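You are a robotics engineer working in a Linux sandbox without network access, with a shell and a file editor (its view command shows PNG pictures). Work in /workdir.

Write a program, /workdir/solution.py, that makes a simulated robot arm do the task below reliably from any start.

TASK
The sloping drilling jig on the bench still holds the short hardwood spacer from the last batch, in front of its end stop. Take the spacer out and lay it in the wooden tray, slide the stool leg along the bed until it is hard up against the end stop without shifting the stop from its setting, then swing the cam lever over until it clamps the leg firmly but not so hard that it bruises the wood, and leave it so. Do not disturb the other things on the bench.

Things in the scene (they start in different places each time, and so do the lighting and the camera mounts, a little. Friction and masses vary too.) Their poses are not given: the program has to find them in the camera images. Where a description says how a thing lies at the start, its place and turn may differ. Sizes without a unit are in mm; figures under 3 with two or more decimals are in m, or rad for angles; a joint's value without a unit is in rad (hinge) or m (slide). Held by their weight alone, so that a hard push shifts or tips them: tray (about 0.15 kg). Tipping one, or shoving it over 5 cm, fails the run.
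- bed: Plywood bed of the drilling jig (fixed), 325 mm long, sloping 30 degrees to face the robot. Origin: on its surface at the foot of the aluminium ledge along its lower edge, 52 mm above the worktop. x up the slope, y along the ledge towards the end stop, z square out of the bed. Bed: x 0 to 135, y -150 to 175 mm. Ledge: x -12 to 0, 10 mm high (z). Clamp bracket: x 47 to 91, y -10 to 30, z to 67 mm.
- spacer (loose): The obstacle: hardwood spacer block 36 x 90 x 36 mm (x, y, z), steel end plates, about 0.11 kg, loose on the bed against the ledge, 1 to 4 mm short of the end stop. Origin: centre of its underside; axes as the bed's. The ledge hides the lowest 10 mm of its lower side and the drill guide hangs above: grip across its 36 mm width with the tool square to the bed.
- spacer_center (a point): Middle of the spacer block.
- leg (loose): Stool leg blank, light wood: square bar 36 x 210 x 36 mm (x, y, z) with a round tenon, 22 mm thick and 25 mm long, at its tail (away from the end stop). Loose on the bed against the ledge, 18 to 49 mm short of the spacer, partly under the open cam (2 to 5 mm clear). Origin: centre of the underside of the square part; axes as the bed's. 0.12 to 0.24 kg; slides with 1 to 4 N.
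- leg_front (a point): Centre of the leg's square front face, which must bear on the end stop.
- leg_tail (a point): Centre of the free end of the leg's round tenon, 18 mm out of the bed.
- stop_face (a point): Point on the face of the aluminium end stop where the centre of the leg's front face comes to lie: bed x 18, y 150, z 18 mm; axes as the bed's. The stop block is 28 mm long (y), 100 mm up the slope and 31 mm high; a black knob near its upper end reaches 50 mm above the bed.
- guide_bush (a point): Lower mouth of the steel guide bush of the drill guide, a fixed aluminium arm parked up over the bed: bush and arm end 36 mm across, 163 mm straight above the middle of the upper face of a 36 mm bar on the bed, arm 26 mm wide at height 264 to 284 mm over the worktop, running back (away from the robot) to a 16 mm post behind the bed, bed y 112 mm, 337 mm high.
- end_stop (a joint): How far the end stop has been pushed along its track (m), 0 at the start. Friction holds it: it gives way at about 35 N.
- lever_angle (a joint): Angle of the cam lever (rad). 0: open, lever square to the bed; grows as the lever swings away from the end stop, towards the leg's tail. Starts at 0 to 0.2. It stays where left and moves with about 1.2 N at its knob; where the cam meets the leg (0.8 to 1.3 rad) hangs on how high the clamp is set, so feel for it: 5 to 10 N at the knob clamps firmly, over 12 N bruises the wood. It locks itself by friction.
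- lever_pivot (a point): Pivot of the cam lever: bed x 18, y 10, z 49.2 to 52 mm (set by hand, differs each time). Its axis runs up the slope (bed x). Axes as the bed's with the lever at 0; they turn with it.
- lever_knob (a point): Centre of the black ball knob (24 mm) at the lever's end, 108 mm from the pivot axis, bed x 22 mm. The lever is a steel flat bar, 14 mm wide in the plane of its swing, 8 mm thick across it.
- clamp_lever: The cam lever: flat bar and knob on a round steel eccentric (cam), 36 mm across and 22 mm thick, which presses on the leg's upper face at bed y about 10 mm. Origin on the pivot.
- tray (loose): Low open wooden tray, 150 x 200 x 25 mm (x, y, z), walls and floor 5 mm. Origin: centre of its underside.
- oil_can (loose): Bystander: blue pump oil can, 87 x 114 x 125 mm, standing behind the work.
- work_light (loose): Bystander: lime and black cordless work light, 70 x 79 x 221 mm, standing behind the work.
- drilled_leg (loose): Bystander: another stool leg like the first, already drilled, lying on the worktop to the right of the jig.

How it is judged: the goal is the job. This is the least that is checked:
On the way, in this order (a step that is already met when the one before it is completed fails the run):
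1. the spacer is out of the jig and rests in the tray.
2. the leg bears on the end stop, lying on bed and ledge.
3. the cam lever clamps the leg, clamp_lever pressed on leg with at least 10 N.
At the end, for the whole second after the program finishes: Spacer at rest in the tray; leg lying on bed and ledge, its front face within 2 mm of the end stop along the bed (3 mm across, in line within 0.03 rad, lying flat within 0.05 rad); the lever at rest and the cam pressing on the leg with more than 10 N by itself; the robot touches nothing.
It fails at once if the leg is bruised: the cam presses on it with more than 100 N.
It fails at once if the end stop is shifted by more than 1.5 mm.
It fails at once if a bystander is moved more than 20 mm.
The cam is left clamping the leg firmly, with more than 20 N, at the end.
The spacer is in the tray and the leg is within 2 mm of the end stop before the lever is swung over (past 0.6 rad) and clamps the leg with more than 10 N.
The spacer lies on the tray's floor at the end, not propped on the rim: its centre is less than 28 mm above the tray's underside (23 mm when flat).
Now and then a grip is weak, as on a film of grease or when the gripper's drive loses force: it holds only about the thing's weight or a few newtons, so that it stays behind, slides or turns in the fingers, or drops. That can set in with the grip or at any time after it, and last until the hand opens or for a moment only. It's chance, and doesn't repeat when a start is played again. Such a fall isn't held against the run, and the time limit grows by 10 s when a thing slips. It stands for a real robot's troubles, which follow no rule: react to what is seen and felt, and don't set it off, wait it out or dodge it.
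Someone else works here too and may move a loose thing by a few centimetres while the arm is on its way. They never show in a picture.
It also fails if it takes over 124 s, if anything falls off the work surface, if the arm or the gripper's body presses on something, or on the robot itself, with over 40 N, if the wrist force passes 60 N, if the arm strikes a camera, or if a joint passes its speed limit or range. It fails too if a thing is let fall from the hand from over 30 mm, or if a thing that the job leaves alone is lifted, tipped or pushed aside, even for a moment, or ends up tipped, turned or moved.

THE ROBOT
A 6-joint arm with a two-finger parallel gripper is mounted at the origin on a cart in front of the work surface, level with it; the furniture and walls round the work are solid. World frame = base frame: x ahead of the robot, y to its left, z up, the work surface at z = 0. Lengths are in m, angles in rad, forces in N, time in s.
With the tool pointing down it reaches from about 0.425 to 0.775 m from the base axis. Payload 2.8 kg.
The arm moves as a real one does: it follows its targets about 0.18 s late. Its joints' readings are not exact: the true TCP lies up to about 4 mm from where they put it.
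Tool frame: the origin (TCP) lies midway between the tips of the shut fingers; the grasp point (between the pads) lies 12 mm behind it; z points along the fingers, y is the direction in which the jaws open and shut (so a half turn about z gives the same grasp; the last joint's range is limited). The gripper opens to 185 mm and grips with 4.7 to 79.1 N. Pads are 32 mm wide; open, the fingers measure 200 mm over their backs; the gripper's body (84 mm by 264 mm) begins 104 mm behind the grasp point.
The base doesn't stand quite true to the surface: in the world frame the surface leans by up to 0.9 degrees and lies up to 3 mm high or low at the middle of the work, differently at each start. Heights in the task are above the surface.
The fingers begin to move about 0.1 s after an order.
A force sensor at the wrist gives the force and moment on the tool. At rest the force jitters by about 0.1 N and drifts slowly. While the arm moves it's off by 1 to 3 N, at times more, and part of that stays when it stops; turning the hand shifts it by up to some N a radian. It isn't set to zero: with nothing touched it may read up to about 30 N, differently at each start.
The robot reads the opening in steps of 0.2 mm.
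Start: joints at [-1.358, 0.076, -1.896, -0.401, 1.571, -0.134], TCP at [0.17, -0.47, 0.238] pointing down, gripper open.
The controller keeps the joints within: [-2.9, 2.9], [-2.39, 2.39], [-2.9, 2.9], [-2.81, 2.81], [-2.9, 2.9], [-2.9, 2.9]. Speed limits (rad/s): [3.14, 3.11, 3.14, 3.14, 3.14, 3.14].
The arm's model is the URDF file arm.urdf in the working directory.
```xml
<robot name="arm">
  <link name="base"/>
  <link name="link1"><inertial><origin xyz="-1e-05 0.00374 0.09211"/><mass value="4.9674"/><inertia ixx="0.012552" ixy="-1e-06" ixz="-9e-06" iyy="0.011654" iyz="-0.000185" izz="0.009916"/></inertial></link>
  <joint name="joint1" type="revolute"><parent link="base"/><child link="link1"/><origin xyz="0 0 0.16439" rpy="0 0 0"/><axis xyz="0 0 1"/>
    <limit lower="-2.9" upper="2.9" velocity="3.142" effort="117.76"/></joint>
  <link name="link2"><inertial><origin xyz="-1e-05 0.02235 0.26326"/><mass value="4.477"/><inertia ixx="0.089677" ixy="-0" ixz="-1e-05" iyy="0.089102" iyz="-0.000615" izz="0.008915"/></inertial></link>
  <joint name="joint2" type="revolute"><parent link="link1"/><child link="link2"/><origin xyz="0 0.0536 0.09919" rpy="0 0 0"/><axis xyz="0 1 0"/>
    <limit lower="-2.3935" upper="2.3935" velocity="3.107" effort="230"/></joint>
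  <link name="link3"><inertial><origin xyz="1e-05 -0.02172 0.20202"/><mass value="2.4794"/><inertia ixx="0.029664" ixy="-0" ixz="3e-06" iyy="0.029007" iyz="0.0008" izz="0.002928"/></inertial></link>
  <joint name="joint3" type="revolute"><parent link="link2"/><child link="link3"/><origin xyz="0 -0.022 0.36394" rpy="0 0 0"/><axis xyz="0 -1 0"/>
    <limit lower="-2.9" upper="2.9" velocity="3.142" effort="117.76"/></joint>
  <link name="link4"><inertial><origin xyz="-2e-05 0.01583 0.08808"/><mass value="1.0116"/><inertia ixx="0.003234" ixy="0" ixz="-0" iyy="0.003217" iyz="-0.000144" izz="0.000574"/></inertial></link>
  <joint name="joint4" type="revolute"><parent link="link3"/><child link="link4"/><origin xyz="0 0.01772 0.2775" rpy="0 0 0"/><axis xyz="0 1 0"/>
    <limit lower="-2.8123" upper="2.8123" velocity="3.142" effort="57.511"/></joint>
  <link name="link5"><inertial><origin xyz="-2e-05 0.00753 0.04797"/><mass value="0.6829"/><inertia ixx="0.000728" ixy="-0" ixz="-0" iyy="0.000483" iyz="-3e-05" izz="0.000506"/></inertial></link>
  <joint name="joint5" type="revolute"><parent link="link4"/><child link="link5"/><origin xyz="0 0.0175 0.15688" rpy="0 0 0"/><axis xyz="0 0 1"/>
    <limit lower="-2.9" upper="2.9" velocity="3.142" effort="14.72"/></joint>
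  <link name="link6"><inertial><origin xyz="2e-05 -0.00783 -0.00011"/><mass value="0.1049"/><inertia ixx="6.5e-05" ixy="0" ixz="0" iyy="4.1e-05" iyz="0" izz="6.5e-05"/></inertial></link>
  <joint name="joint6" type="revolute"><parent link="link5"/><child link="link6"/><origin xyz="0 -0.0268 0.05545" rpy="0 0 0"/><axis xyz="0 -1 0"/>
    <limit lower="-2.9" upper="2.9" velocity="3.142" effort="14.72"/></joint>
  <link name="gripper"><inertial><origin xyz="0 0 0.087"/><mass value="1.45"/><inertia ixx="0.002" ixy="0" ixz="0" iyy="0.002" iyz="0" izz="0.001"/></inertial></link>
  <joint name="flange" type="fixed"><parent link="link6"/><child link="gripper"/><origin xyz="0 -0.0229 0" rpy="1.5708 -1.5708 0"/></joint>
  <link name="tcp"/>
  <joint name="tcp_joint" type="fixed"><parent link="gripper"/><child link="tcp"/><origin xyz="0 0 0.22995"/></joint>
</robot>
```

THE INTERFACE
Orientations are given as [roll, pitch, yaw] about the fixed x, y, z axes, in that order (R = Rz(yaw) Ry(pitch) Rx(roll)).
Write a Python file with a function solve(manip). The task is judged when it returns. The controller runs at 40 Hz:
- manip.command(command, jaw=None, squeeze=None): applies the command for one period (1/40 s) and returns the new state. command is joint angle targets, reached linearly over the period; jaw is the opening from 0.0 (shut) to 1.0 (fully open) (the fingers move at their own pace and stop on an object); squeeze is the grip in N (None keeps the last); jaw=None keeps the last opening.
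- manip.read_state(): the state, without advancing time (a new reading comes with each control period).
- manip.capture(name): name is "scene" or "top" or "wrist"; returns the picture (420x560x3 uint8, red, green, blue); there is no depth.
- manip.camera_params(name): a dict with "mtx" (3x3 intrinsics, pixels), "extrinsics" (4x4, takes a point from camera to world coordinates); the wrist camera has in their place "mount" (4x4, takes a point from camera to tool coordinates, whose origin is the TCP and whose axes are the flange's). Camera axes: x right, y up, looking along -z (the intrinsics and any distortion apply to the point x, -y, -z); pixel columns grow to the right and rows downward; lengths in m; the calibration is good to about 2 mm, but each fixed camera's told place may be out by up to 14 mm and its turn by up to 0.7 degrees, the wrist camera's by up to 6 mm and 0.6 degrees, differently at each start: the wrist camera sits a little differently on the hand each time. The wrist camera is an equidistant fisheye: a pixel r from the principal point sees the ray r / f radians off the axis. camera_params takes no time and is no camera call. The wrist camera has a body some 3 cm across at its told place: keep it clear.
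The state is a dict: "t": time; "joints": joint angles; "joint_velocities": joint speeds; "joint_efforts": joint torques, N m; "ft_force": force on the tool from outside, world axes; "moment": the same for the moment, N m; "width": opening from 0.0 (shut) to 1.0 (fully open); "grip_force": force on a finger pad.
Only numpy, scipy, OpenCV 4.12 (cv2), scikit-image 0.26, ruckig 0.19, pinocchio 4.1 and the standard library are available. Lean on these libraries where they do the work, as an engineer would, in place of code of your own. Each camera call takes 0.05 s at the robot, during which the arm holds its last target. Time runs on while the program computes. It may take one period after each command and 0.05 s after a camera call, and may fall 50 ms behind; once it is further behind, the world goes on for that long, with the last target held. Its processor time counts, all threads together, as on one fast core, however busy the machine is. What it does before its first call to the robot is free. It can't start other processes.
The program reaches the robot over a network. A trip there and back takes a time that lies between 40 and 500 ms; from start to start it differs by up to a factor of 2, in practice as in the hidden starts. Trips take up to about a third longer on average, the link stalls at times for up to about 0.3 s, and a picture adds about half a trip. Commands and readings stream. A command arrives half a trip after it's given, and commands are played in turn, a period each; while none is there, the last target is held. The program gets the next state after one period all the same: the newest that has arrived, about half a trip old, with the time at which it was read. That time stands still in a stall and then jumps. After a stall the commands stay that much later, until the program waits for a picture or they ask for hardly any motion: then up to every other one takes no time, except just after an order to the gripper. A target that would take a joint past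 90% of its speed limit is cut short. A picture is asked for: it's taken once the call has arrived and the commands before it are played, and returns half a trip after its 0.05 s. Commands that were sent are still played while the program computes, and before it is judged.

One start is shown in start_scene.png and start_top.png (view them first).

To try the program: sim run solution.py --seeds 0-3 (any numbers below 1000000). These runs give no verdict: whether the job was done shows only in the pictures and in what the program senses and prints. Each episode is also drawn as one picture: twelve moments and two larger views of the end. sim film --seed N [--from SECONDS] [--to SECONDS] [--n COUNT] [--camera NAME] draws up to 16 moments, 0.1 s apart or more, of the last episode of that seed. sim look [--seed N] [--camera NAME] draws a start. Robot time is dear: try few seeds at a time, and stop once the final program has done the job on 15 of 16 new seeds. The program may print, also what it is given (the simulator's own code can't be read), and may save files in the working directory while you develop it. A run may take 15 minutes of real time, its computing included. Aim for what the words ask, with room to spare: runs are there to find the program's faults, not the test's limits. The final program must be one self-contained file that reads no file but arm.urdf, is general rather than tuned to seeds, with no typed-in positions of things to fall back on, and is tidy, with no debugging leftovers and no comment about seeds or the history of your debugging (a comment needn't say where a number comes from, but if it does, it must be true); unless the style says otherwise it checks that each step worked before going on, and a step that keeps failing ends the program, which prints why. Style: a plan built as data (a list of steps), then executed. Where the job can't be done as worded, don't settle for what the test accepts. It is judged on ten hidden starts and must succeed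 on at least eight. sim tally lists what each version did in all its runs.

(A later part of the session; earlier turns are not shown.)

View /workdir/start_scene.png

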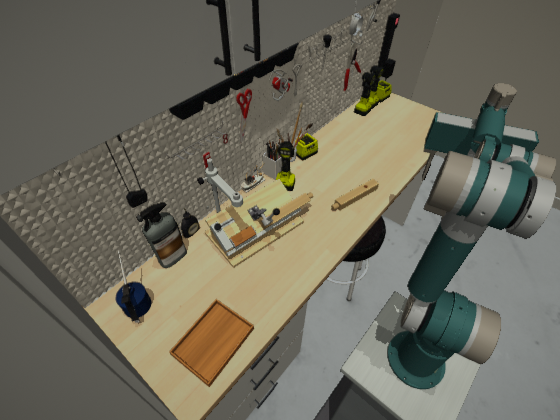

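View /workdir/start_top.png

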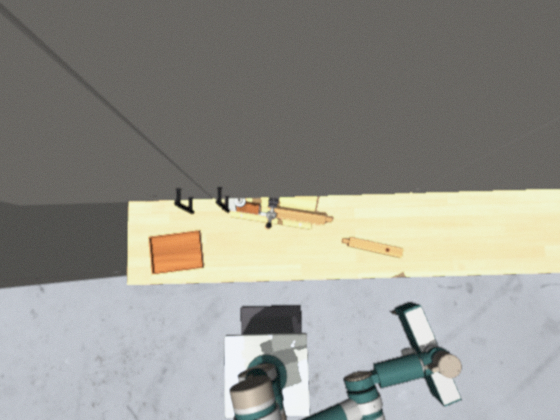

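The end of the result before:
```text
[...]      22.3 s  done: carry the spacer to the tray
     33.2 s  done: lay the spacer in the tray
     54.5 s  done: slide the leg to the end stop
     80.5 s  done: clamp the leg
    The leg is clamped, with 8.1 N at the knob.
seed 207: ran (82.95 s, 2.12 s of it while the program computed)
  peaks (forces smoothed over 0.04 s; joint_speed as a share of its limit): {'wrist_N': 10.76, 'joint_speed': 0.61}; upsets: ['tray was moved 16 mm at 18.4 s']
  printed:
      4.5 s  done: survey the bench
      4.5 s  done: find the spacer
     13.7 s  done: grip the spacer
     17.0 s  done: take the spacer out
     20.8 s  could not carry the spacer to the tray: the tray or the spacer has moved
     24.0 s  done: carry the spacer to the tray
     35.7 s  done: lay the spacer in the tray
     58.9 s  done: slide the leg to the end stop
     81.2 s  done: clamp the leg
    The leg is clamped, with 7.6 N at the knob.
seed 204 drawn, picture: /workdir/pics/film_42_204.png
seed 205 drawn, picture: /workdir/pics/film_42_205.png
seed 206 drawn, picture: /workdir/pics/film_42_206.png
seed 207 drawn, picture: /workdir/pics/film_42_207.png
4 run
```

```bash
cd /workdir && sim run solution.py --seeds 208-211
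```

```text
seed 208: ran (76.43 s, 1.52 s of it while the program computed)
  peaks (forces smoothed over 0.04 s; joint_speed as a share of its limit): {'wrist_N': 8.96, 'joint_speed': 0.61}
  printed:
      3.7 s  done: survey the bench
      3.7 s  done: find the spacer
     12.2 s  done: grip the spacer
     15.1 s  done: take the spacer out
     18.5 s  done: carry the spacer to the tray
     28.8 s  done: lay the spacer in the tray
     49.7 s  done: slide the leg to the end stop
     74.8 s  done: clamp the leg
    The leg is clamped, with 8.2 N at the knob.
seed 209: ran (76.63 s, 1.6 s of it while the program computed)
  peaks (forces smoothed over 0.04 s; joint_speed as a share of its limit): {'wrist_N': 10.9, 'joint_speed': 0.66}
  printed:
      3.9 s  done: survey the bench
      3.9 s  done: find the spacer
     12.5 s  done: grip the spacer
     15.5 s  done: take the spacer out
     19.2 s  done: carry the spacer to the tray
     29.2 s  done: lay the spacer in the tray
     50.5 s  done: slide the leg to the end stop
     75.0 s  done: clamp the leg
    The leg is clamped, with 8.1 N at the knob.
seed 210: ran (81.86 s, 1.95 s of it while the program computed)
  peaks (forces smoothed over 0.04 s; joint_speed as a share of its limit): {'wrist_N': 9.64, 'joint_speed': 0.66}; upsets: ['tray was moved 23 mm at 7.7 s']
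  printed:
      4.3 s  done: survey the bench
      4.3 s  done: find the spacer
     13.6 s  done: grip the spacer
     17.1 s  done: take the spacer out
     21.4 s  could not carry the spacer to the tray: the tray or the spacer has moved
     24.2 s  done: carry the spacer to the tray
     35.6 s  done: lay the spacer in the tray
     58.6 s  done: slide the leg to the end stop
     80.1 s  done: clamp the leg
    The leg is clamped, with 8.6 N at the knob.
seed 211: ran (81.48 s, 2.24 s of it while the program computed)
  peaks (forces smoothed over 0.04 s; joint_speed as a share of its limit): {'wrist_N': 9.68, 'joint_speed': 0.63}; upsets: ['tray was moved 22 mm at 17.8 s']
  printed:
      4.2 s  done: survey the bench
      4.2 s  done: find the spacer
     13.3 s  done: grip the spacer
     16.5 s  done: take the spacer out
     20.4 s  could not carry the spacer to the tray: the tray or the spacer has moved
     23.4 s  done: carry the spacer to the tray
     34.6 s  done: lay the spacer in the tray
     57.0 s  done: slide the leg to the end stop
     79.8 s  done: clamp the leg
    The leg is clamped, with 7.7 N at the knob.
seed 208 drawn, picture: /workdir/pics/film_46_208.png
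seed 209 drawn, picture: /workdir/pics/film_46_209.png
seed 210 drawn, picture: /workdir/pics/film_46_210.png
seed 211 drawn, picture: /workdir/pics/film_46_211.png
4 run
```

```bash
cd /workdir && sim run solution.py --seeds 212-215
```

```text
seed 212: ran (77.08 s, 1.55 s of it while the program computed)
  peaks (forces smoothed over 0.04 s; joint_speed as a share of its limit): {'wrist_N': 9.7, 'joint_speed': 0.61}
  printed:
      4.5 s  done: survey the bench
      4.5 s  done: find the spacer
     13.6 s  done: grip the spacer
     16.8 s  done: take the spacer out
     20.6 s  done: carry the spacer to the tray
     31.4 s  done: lay the spacer in the tray
     54.7 s  done: slide the leg to the end stop
     75.3 s  done: clamp the leg
    The leg is clamped, with 8.7 N at the knob.
seed 213: ran (71.67 s, 1.59 s of it while the program computed)
  peaks (forces smoothed over 0.04 s; joint_speed as a share of its limit): {'wrist_N': 9.02, 'joint_speed': 0.69}
  printed:
      3.8 s  done: survey the bench
      3.8 s  done: find the spacer
     12.3 s  done: grip the spacer
     15.2 s  done: take the spacer out
     19.1 s  done: carry the spacer to the tray
     29.3 s  done: lay the spacer in the tray
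     49.7 s  done: slide the leg to the end stop
     70.1 s  done: clamp the leg
    The leg is clamped, with 8.1 N at the knob.
seed 214: ran (76.09 s, 1.97 s of it while the program computed)
  peaks (forces smoothed over 0.04 s; joint_speed as a share of its limit): {'wrist_N': 9.5, 'joint_speed': 0.58}; upsets: ['tray was moved 24 mm at 16.3 s']
  printed:
      3.6 s  done: survey the bench
      3.6 s  done: find the spacer
     12.1 s  done: grip the spacer
     15.0 s  done: take the spacer out
     18.2 s  could not carry the spacer to the tray: the tray or the spacer has moved
     20.4 s  done: carry the spacer to the tray
     30.8 s  done: lay the spacer in the tray
     51.6 s  done: slide the leg to the end stop
     74.5 s  done: clamp the leg
    The leg is clamped, with 8.8 N at the knob.
seed 215: ran (83.48 s, 2.04 s of it while the program computed)
  peaks (forces smoothed over 0.04 s; joint_speed as a share of its limit): {'wrist_N': 9.43, 'joint_speed': 0.67}; upsets: ['tray was moved 25 mm at 6.9 s']
  printed:
      4.2 s  done: survey the bench
      4.2 s  done: find the spacer
     13.2 s  done: grip the spacer
     16.6 s  done: take the spacer out
     20.6 s  could not carry the spacer to the tray: the tray or the spacer has moved
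     23.0 s  done: carry the spacer to the tray
     34.0 s  done: lay the spacer in the tray
     56.1 s  done: slide the leg to the end stop
     81.7 s  done: clamp the leg
    The leg is clamped, with 8.8 N at the knob.
seed 212 drawn, picture: /workdir/pics/film_50_212.png
seed 213 drawn, picture: /workdir/pics/film_50_213.png
seed 214 drawn, picture: /workdir/pics/film_50_214.png
seed 215 drawn, picture: /workdir/pics/film_50_215.png
4 run
```

```bash
cd /workdir && cat > dev/montage.py <<'E'
import cv2, glob, numpy as np
for n,seeds in enumerate((range(200,208),range(208,216))):
    t=[]
    for s in seeds:
        im=cv2.imread(sorted(glob.glob(f'pics/film_*_{s}.png'))[-1])
        c=cv2.resize(im[675:995,0:600],None,fx=1.4,fy=1.4,interpolation=cv2.INTER_CUBIC)
        cv2.putText(c,str(s),(760,430),0,0.9,(0,255,255),2); t.append(c)
    cv2.imwrite(f'dev/end{n}.png',np.vstack([np.hstack(t[i:i+2]) for i in range(0,8,2)]))
t=[]
for s in range(200,216):
    im=cv2.imread(sorted(glob.glob(f'pics/film_*_{s}.png'))[-1])
    c=np.hstack([im[0:225,0:300],im[450:675,900:1200]]).copy()
    cv2.putText(c,str(s),(5,215),0,0.6,(0,255,255),2); t.append(c)
t+= [np.zeros_like(t[0])]*2
cv2.imwrite('dev/startend.png',np.vstack([np.hstack(t[i:i+3]) for i in range(0,18,3)]))
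E
python dev/montage.py; sim tally | tail -30
```

View /workdir/dev/end0.png

View /workdir/dev/end1.png

View /workdir/dev/startend.png

```text
versions 1-9: 19 runs
version 10, dev/dropD.py: 1 runs, on seeds 6; peak wrist force 3 N, highest fall 34 mm, largest shift of a thing to be left alone 0 mm
version 11, dev/dropA.py: 1 runs, on seeds 7; peak wrist force 20 N, highest fall 14 mm, largest shift of a thing to be left alone 0 mm
version 12, dev/dropB.py: 1 runs, on seeds 4; peak wrist force 10 N, highest fall 27 mm, largest shift of a thing to be left alone 0 mm
version 13, dev/dropC.py: 2 runs, on seeds 8-9; peak wrist force 10 N, highest fall 0 mm, largest shift of a thing to be left alone 0 mm
version 14, dev/dropD.py: 1 runs, on seeds 10; peak wrist force 4 N, highest fall 0 mm, largest shift of a thing to be left alone 0 mm
version 15, dev/run.py: 4 runs, on seeds 111,116,126,132; peak wrist force 13 N, highest fall 0 mm, largest shift of a thing to be left alone 0 mm
version 16, dev/slipA.py: 1 runs, on seeds 103; peak wrist force 11 N, highest fall 0 mm, largest shift of a thing to be left alone 0 mm
version 17, dev/slipB.py: 1 runs, on seeds 10; peak wrist force 10 N, highest fall 0 mm, largest shift of a thing to be left alone 0 mm
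version 18, dev/slipB.py: 1 runs, on seeds 112; peak wrist force 10 N, highest fall 0 mm, largest shift of a thing to be left alone 0 mm
version 19, dev/slipA.py: 1 runs, on seeds 105; peak wrist force 12 N, highest fall 0 mm, largest shift of a thing to be left alone 0 mm
version 20, dev/slipB.py: 1 runs, on seeds 121; peak wrist force 4 N, highest fall 0 mm, largest shift of a thing to be left alone 0 mm
version 21, solution.py as it stands: 16 runs, on seeds 200-215; peak wrist force 12 N, highest fall 0 mm, largest shift of a thing to be left alone 0 mm
```

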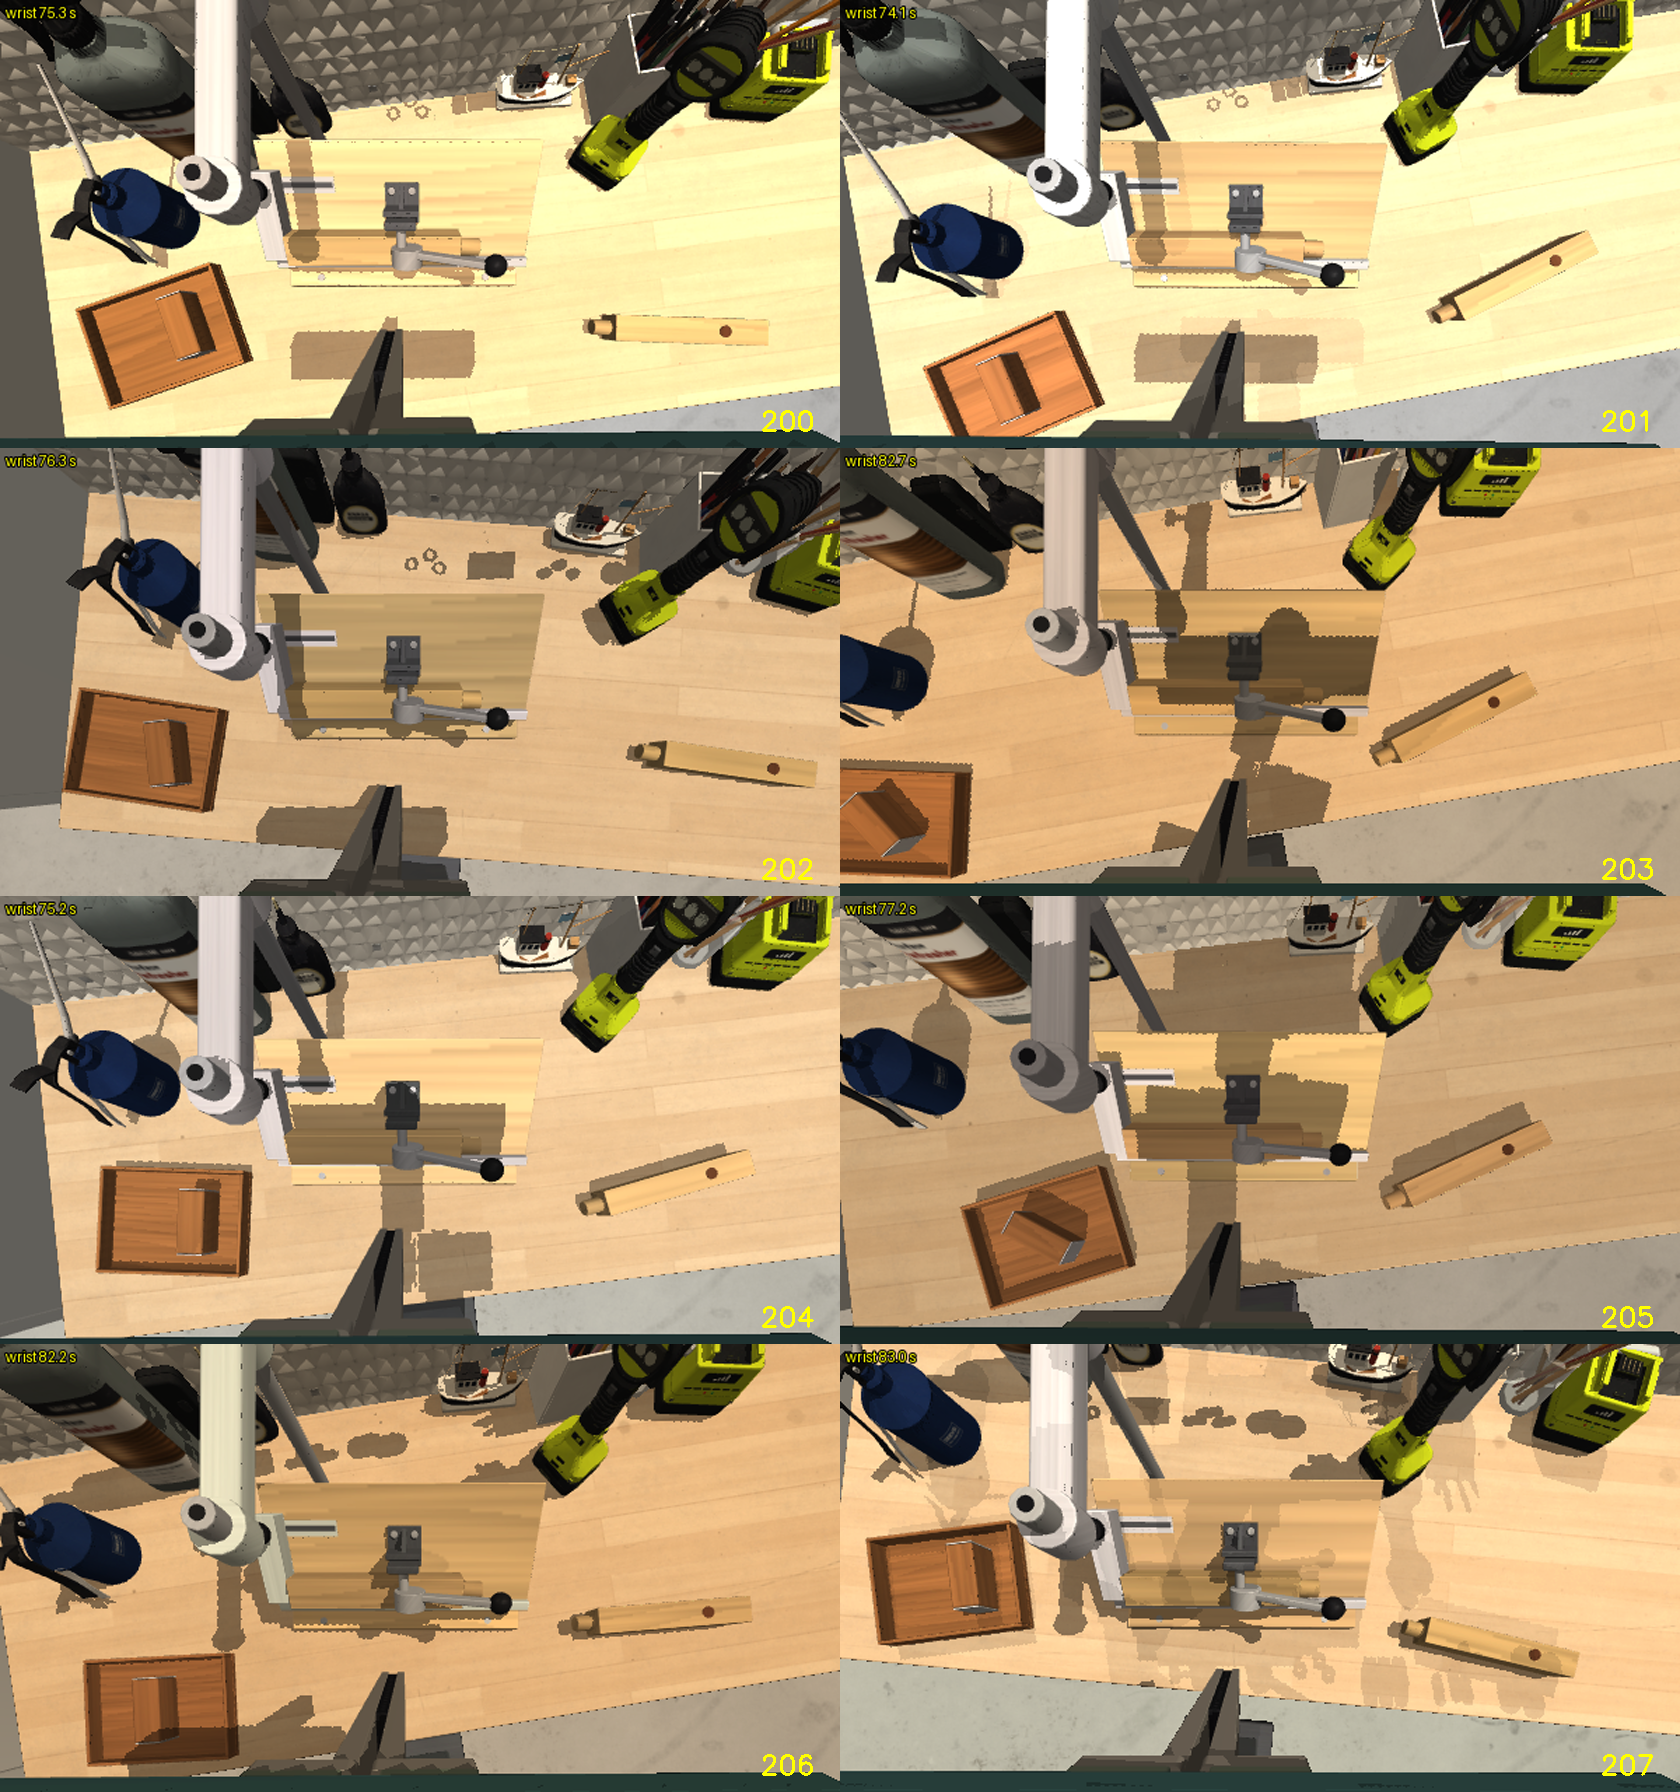

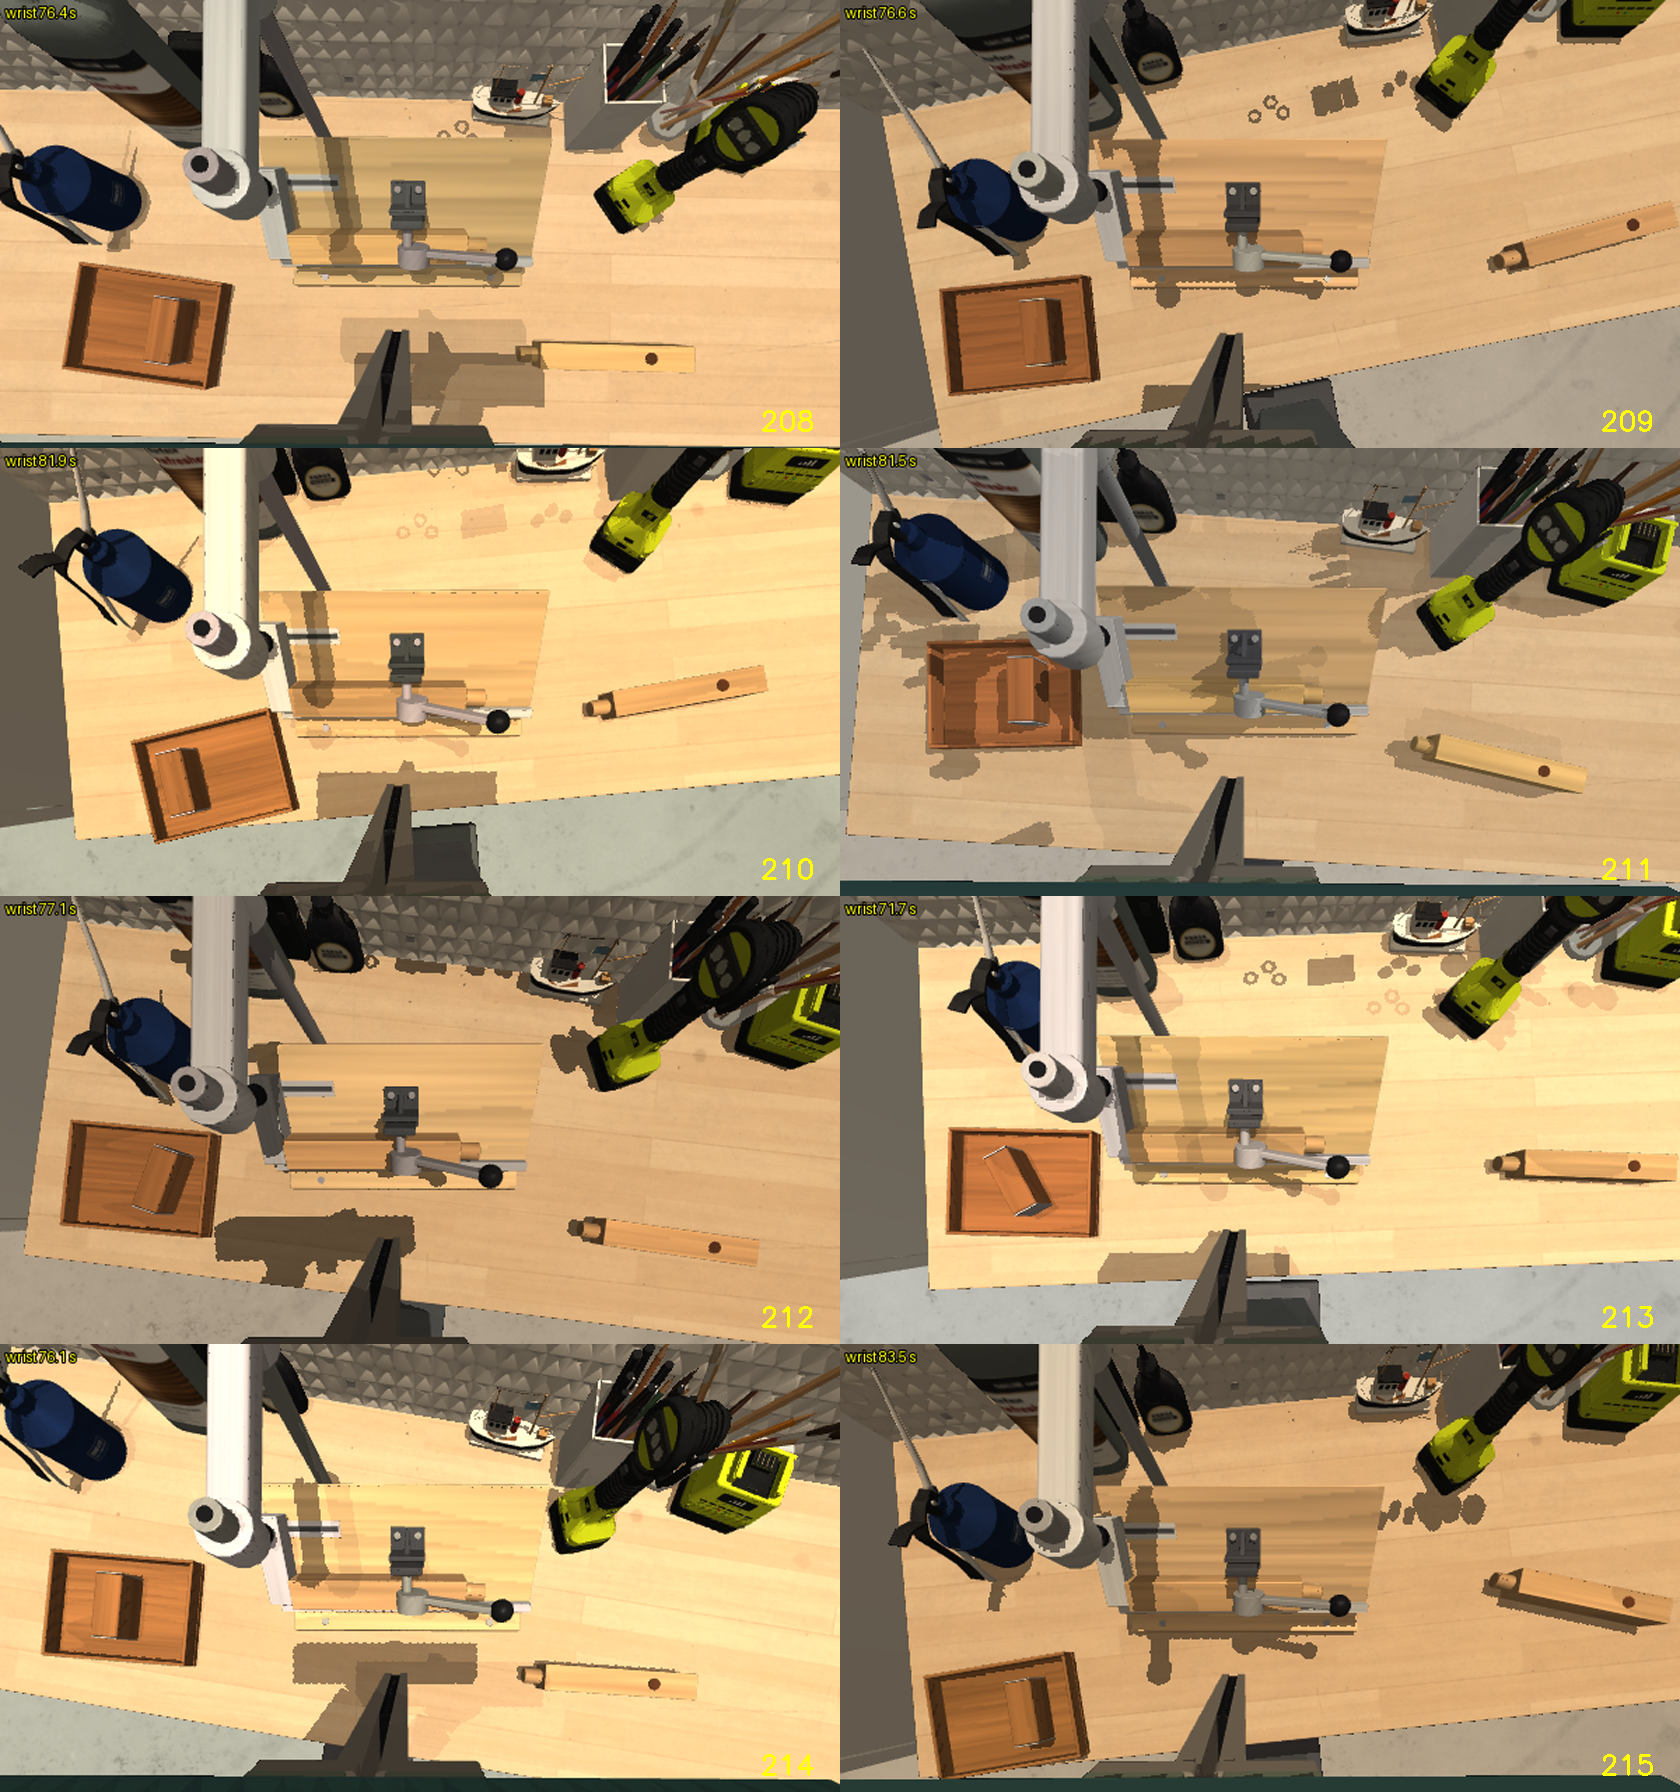

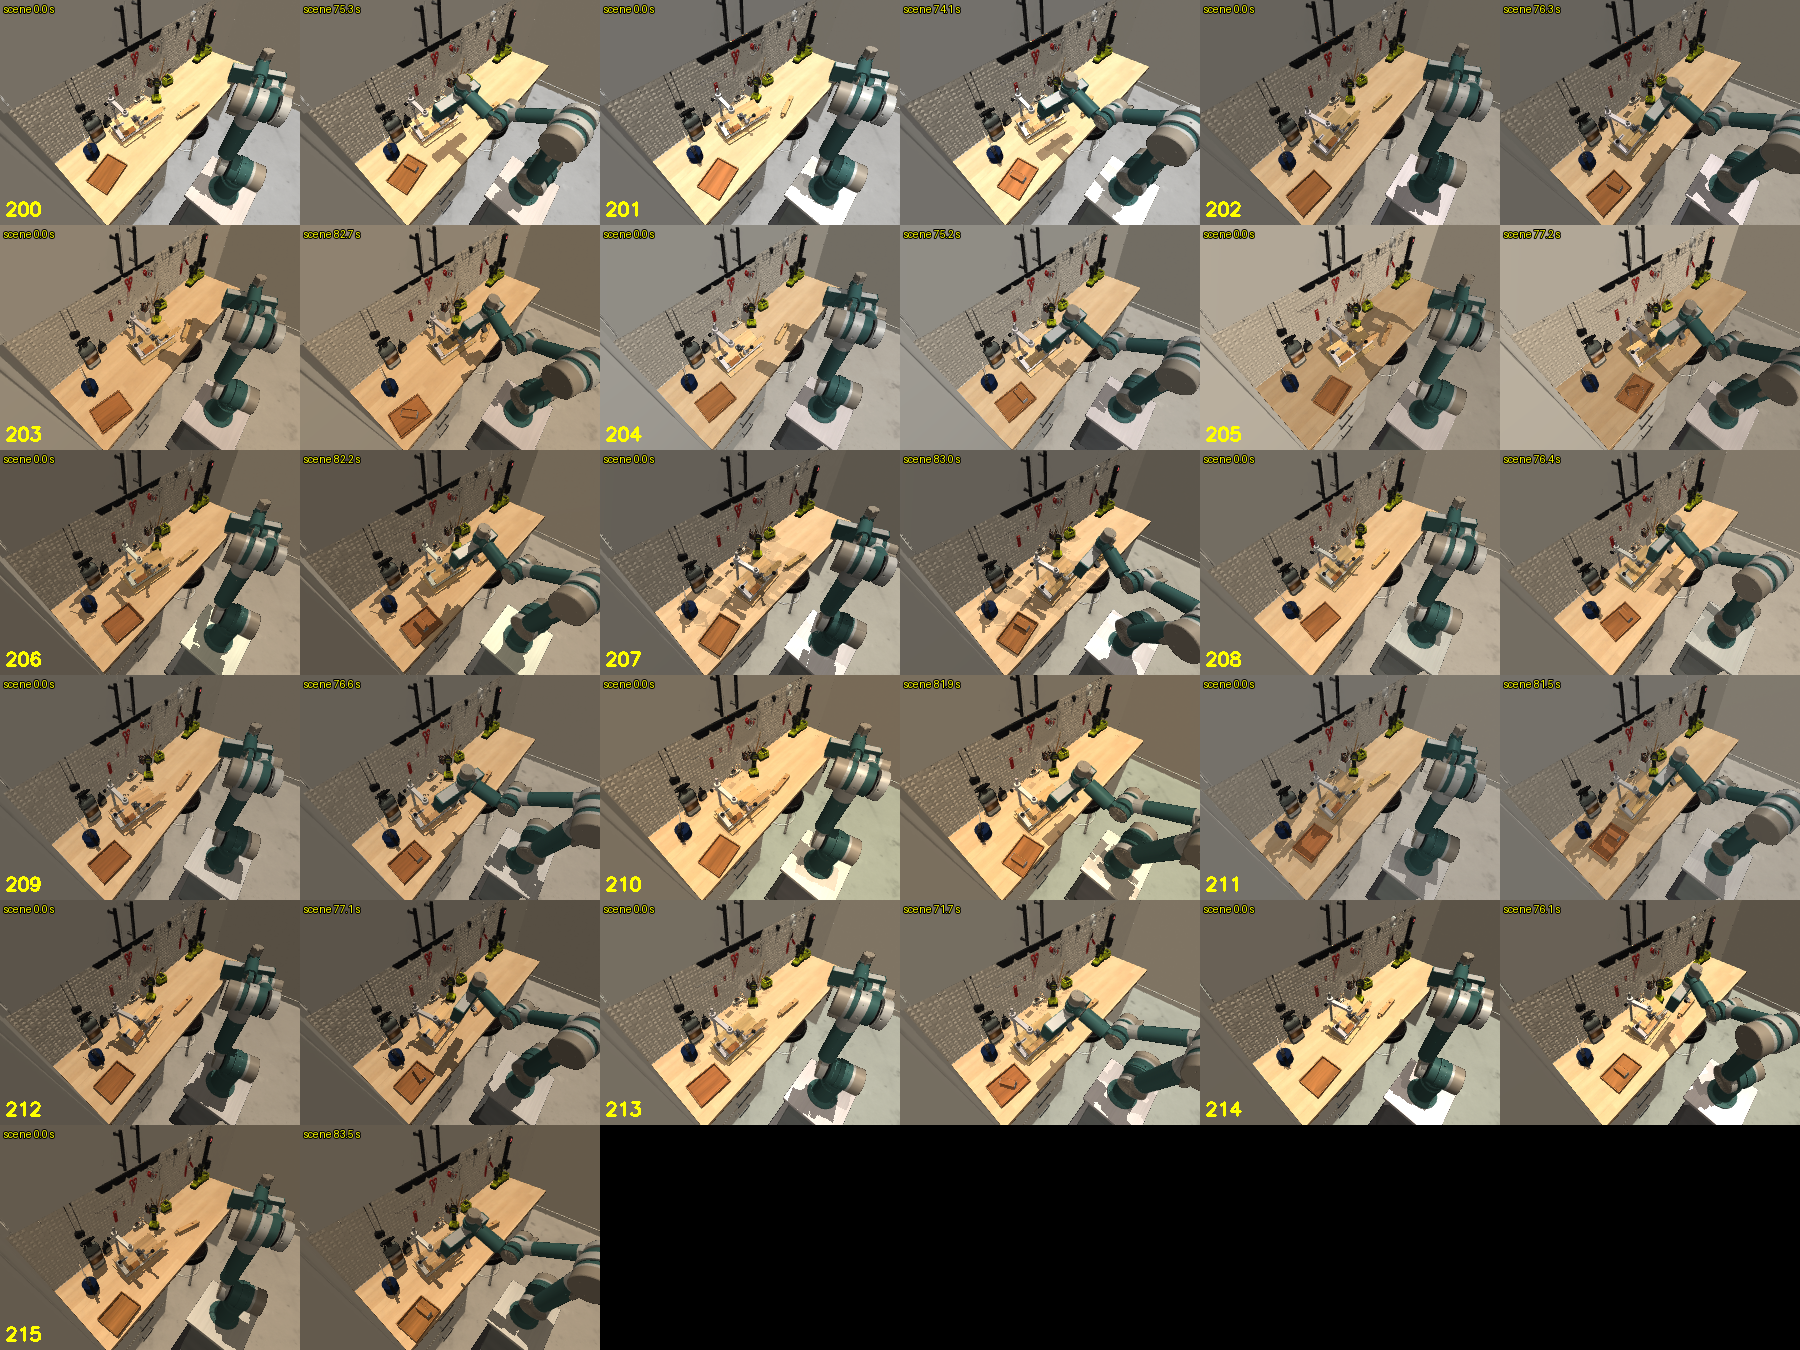

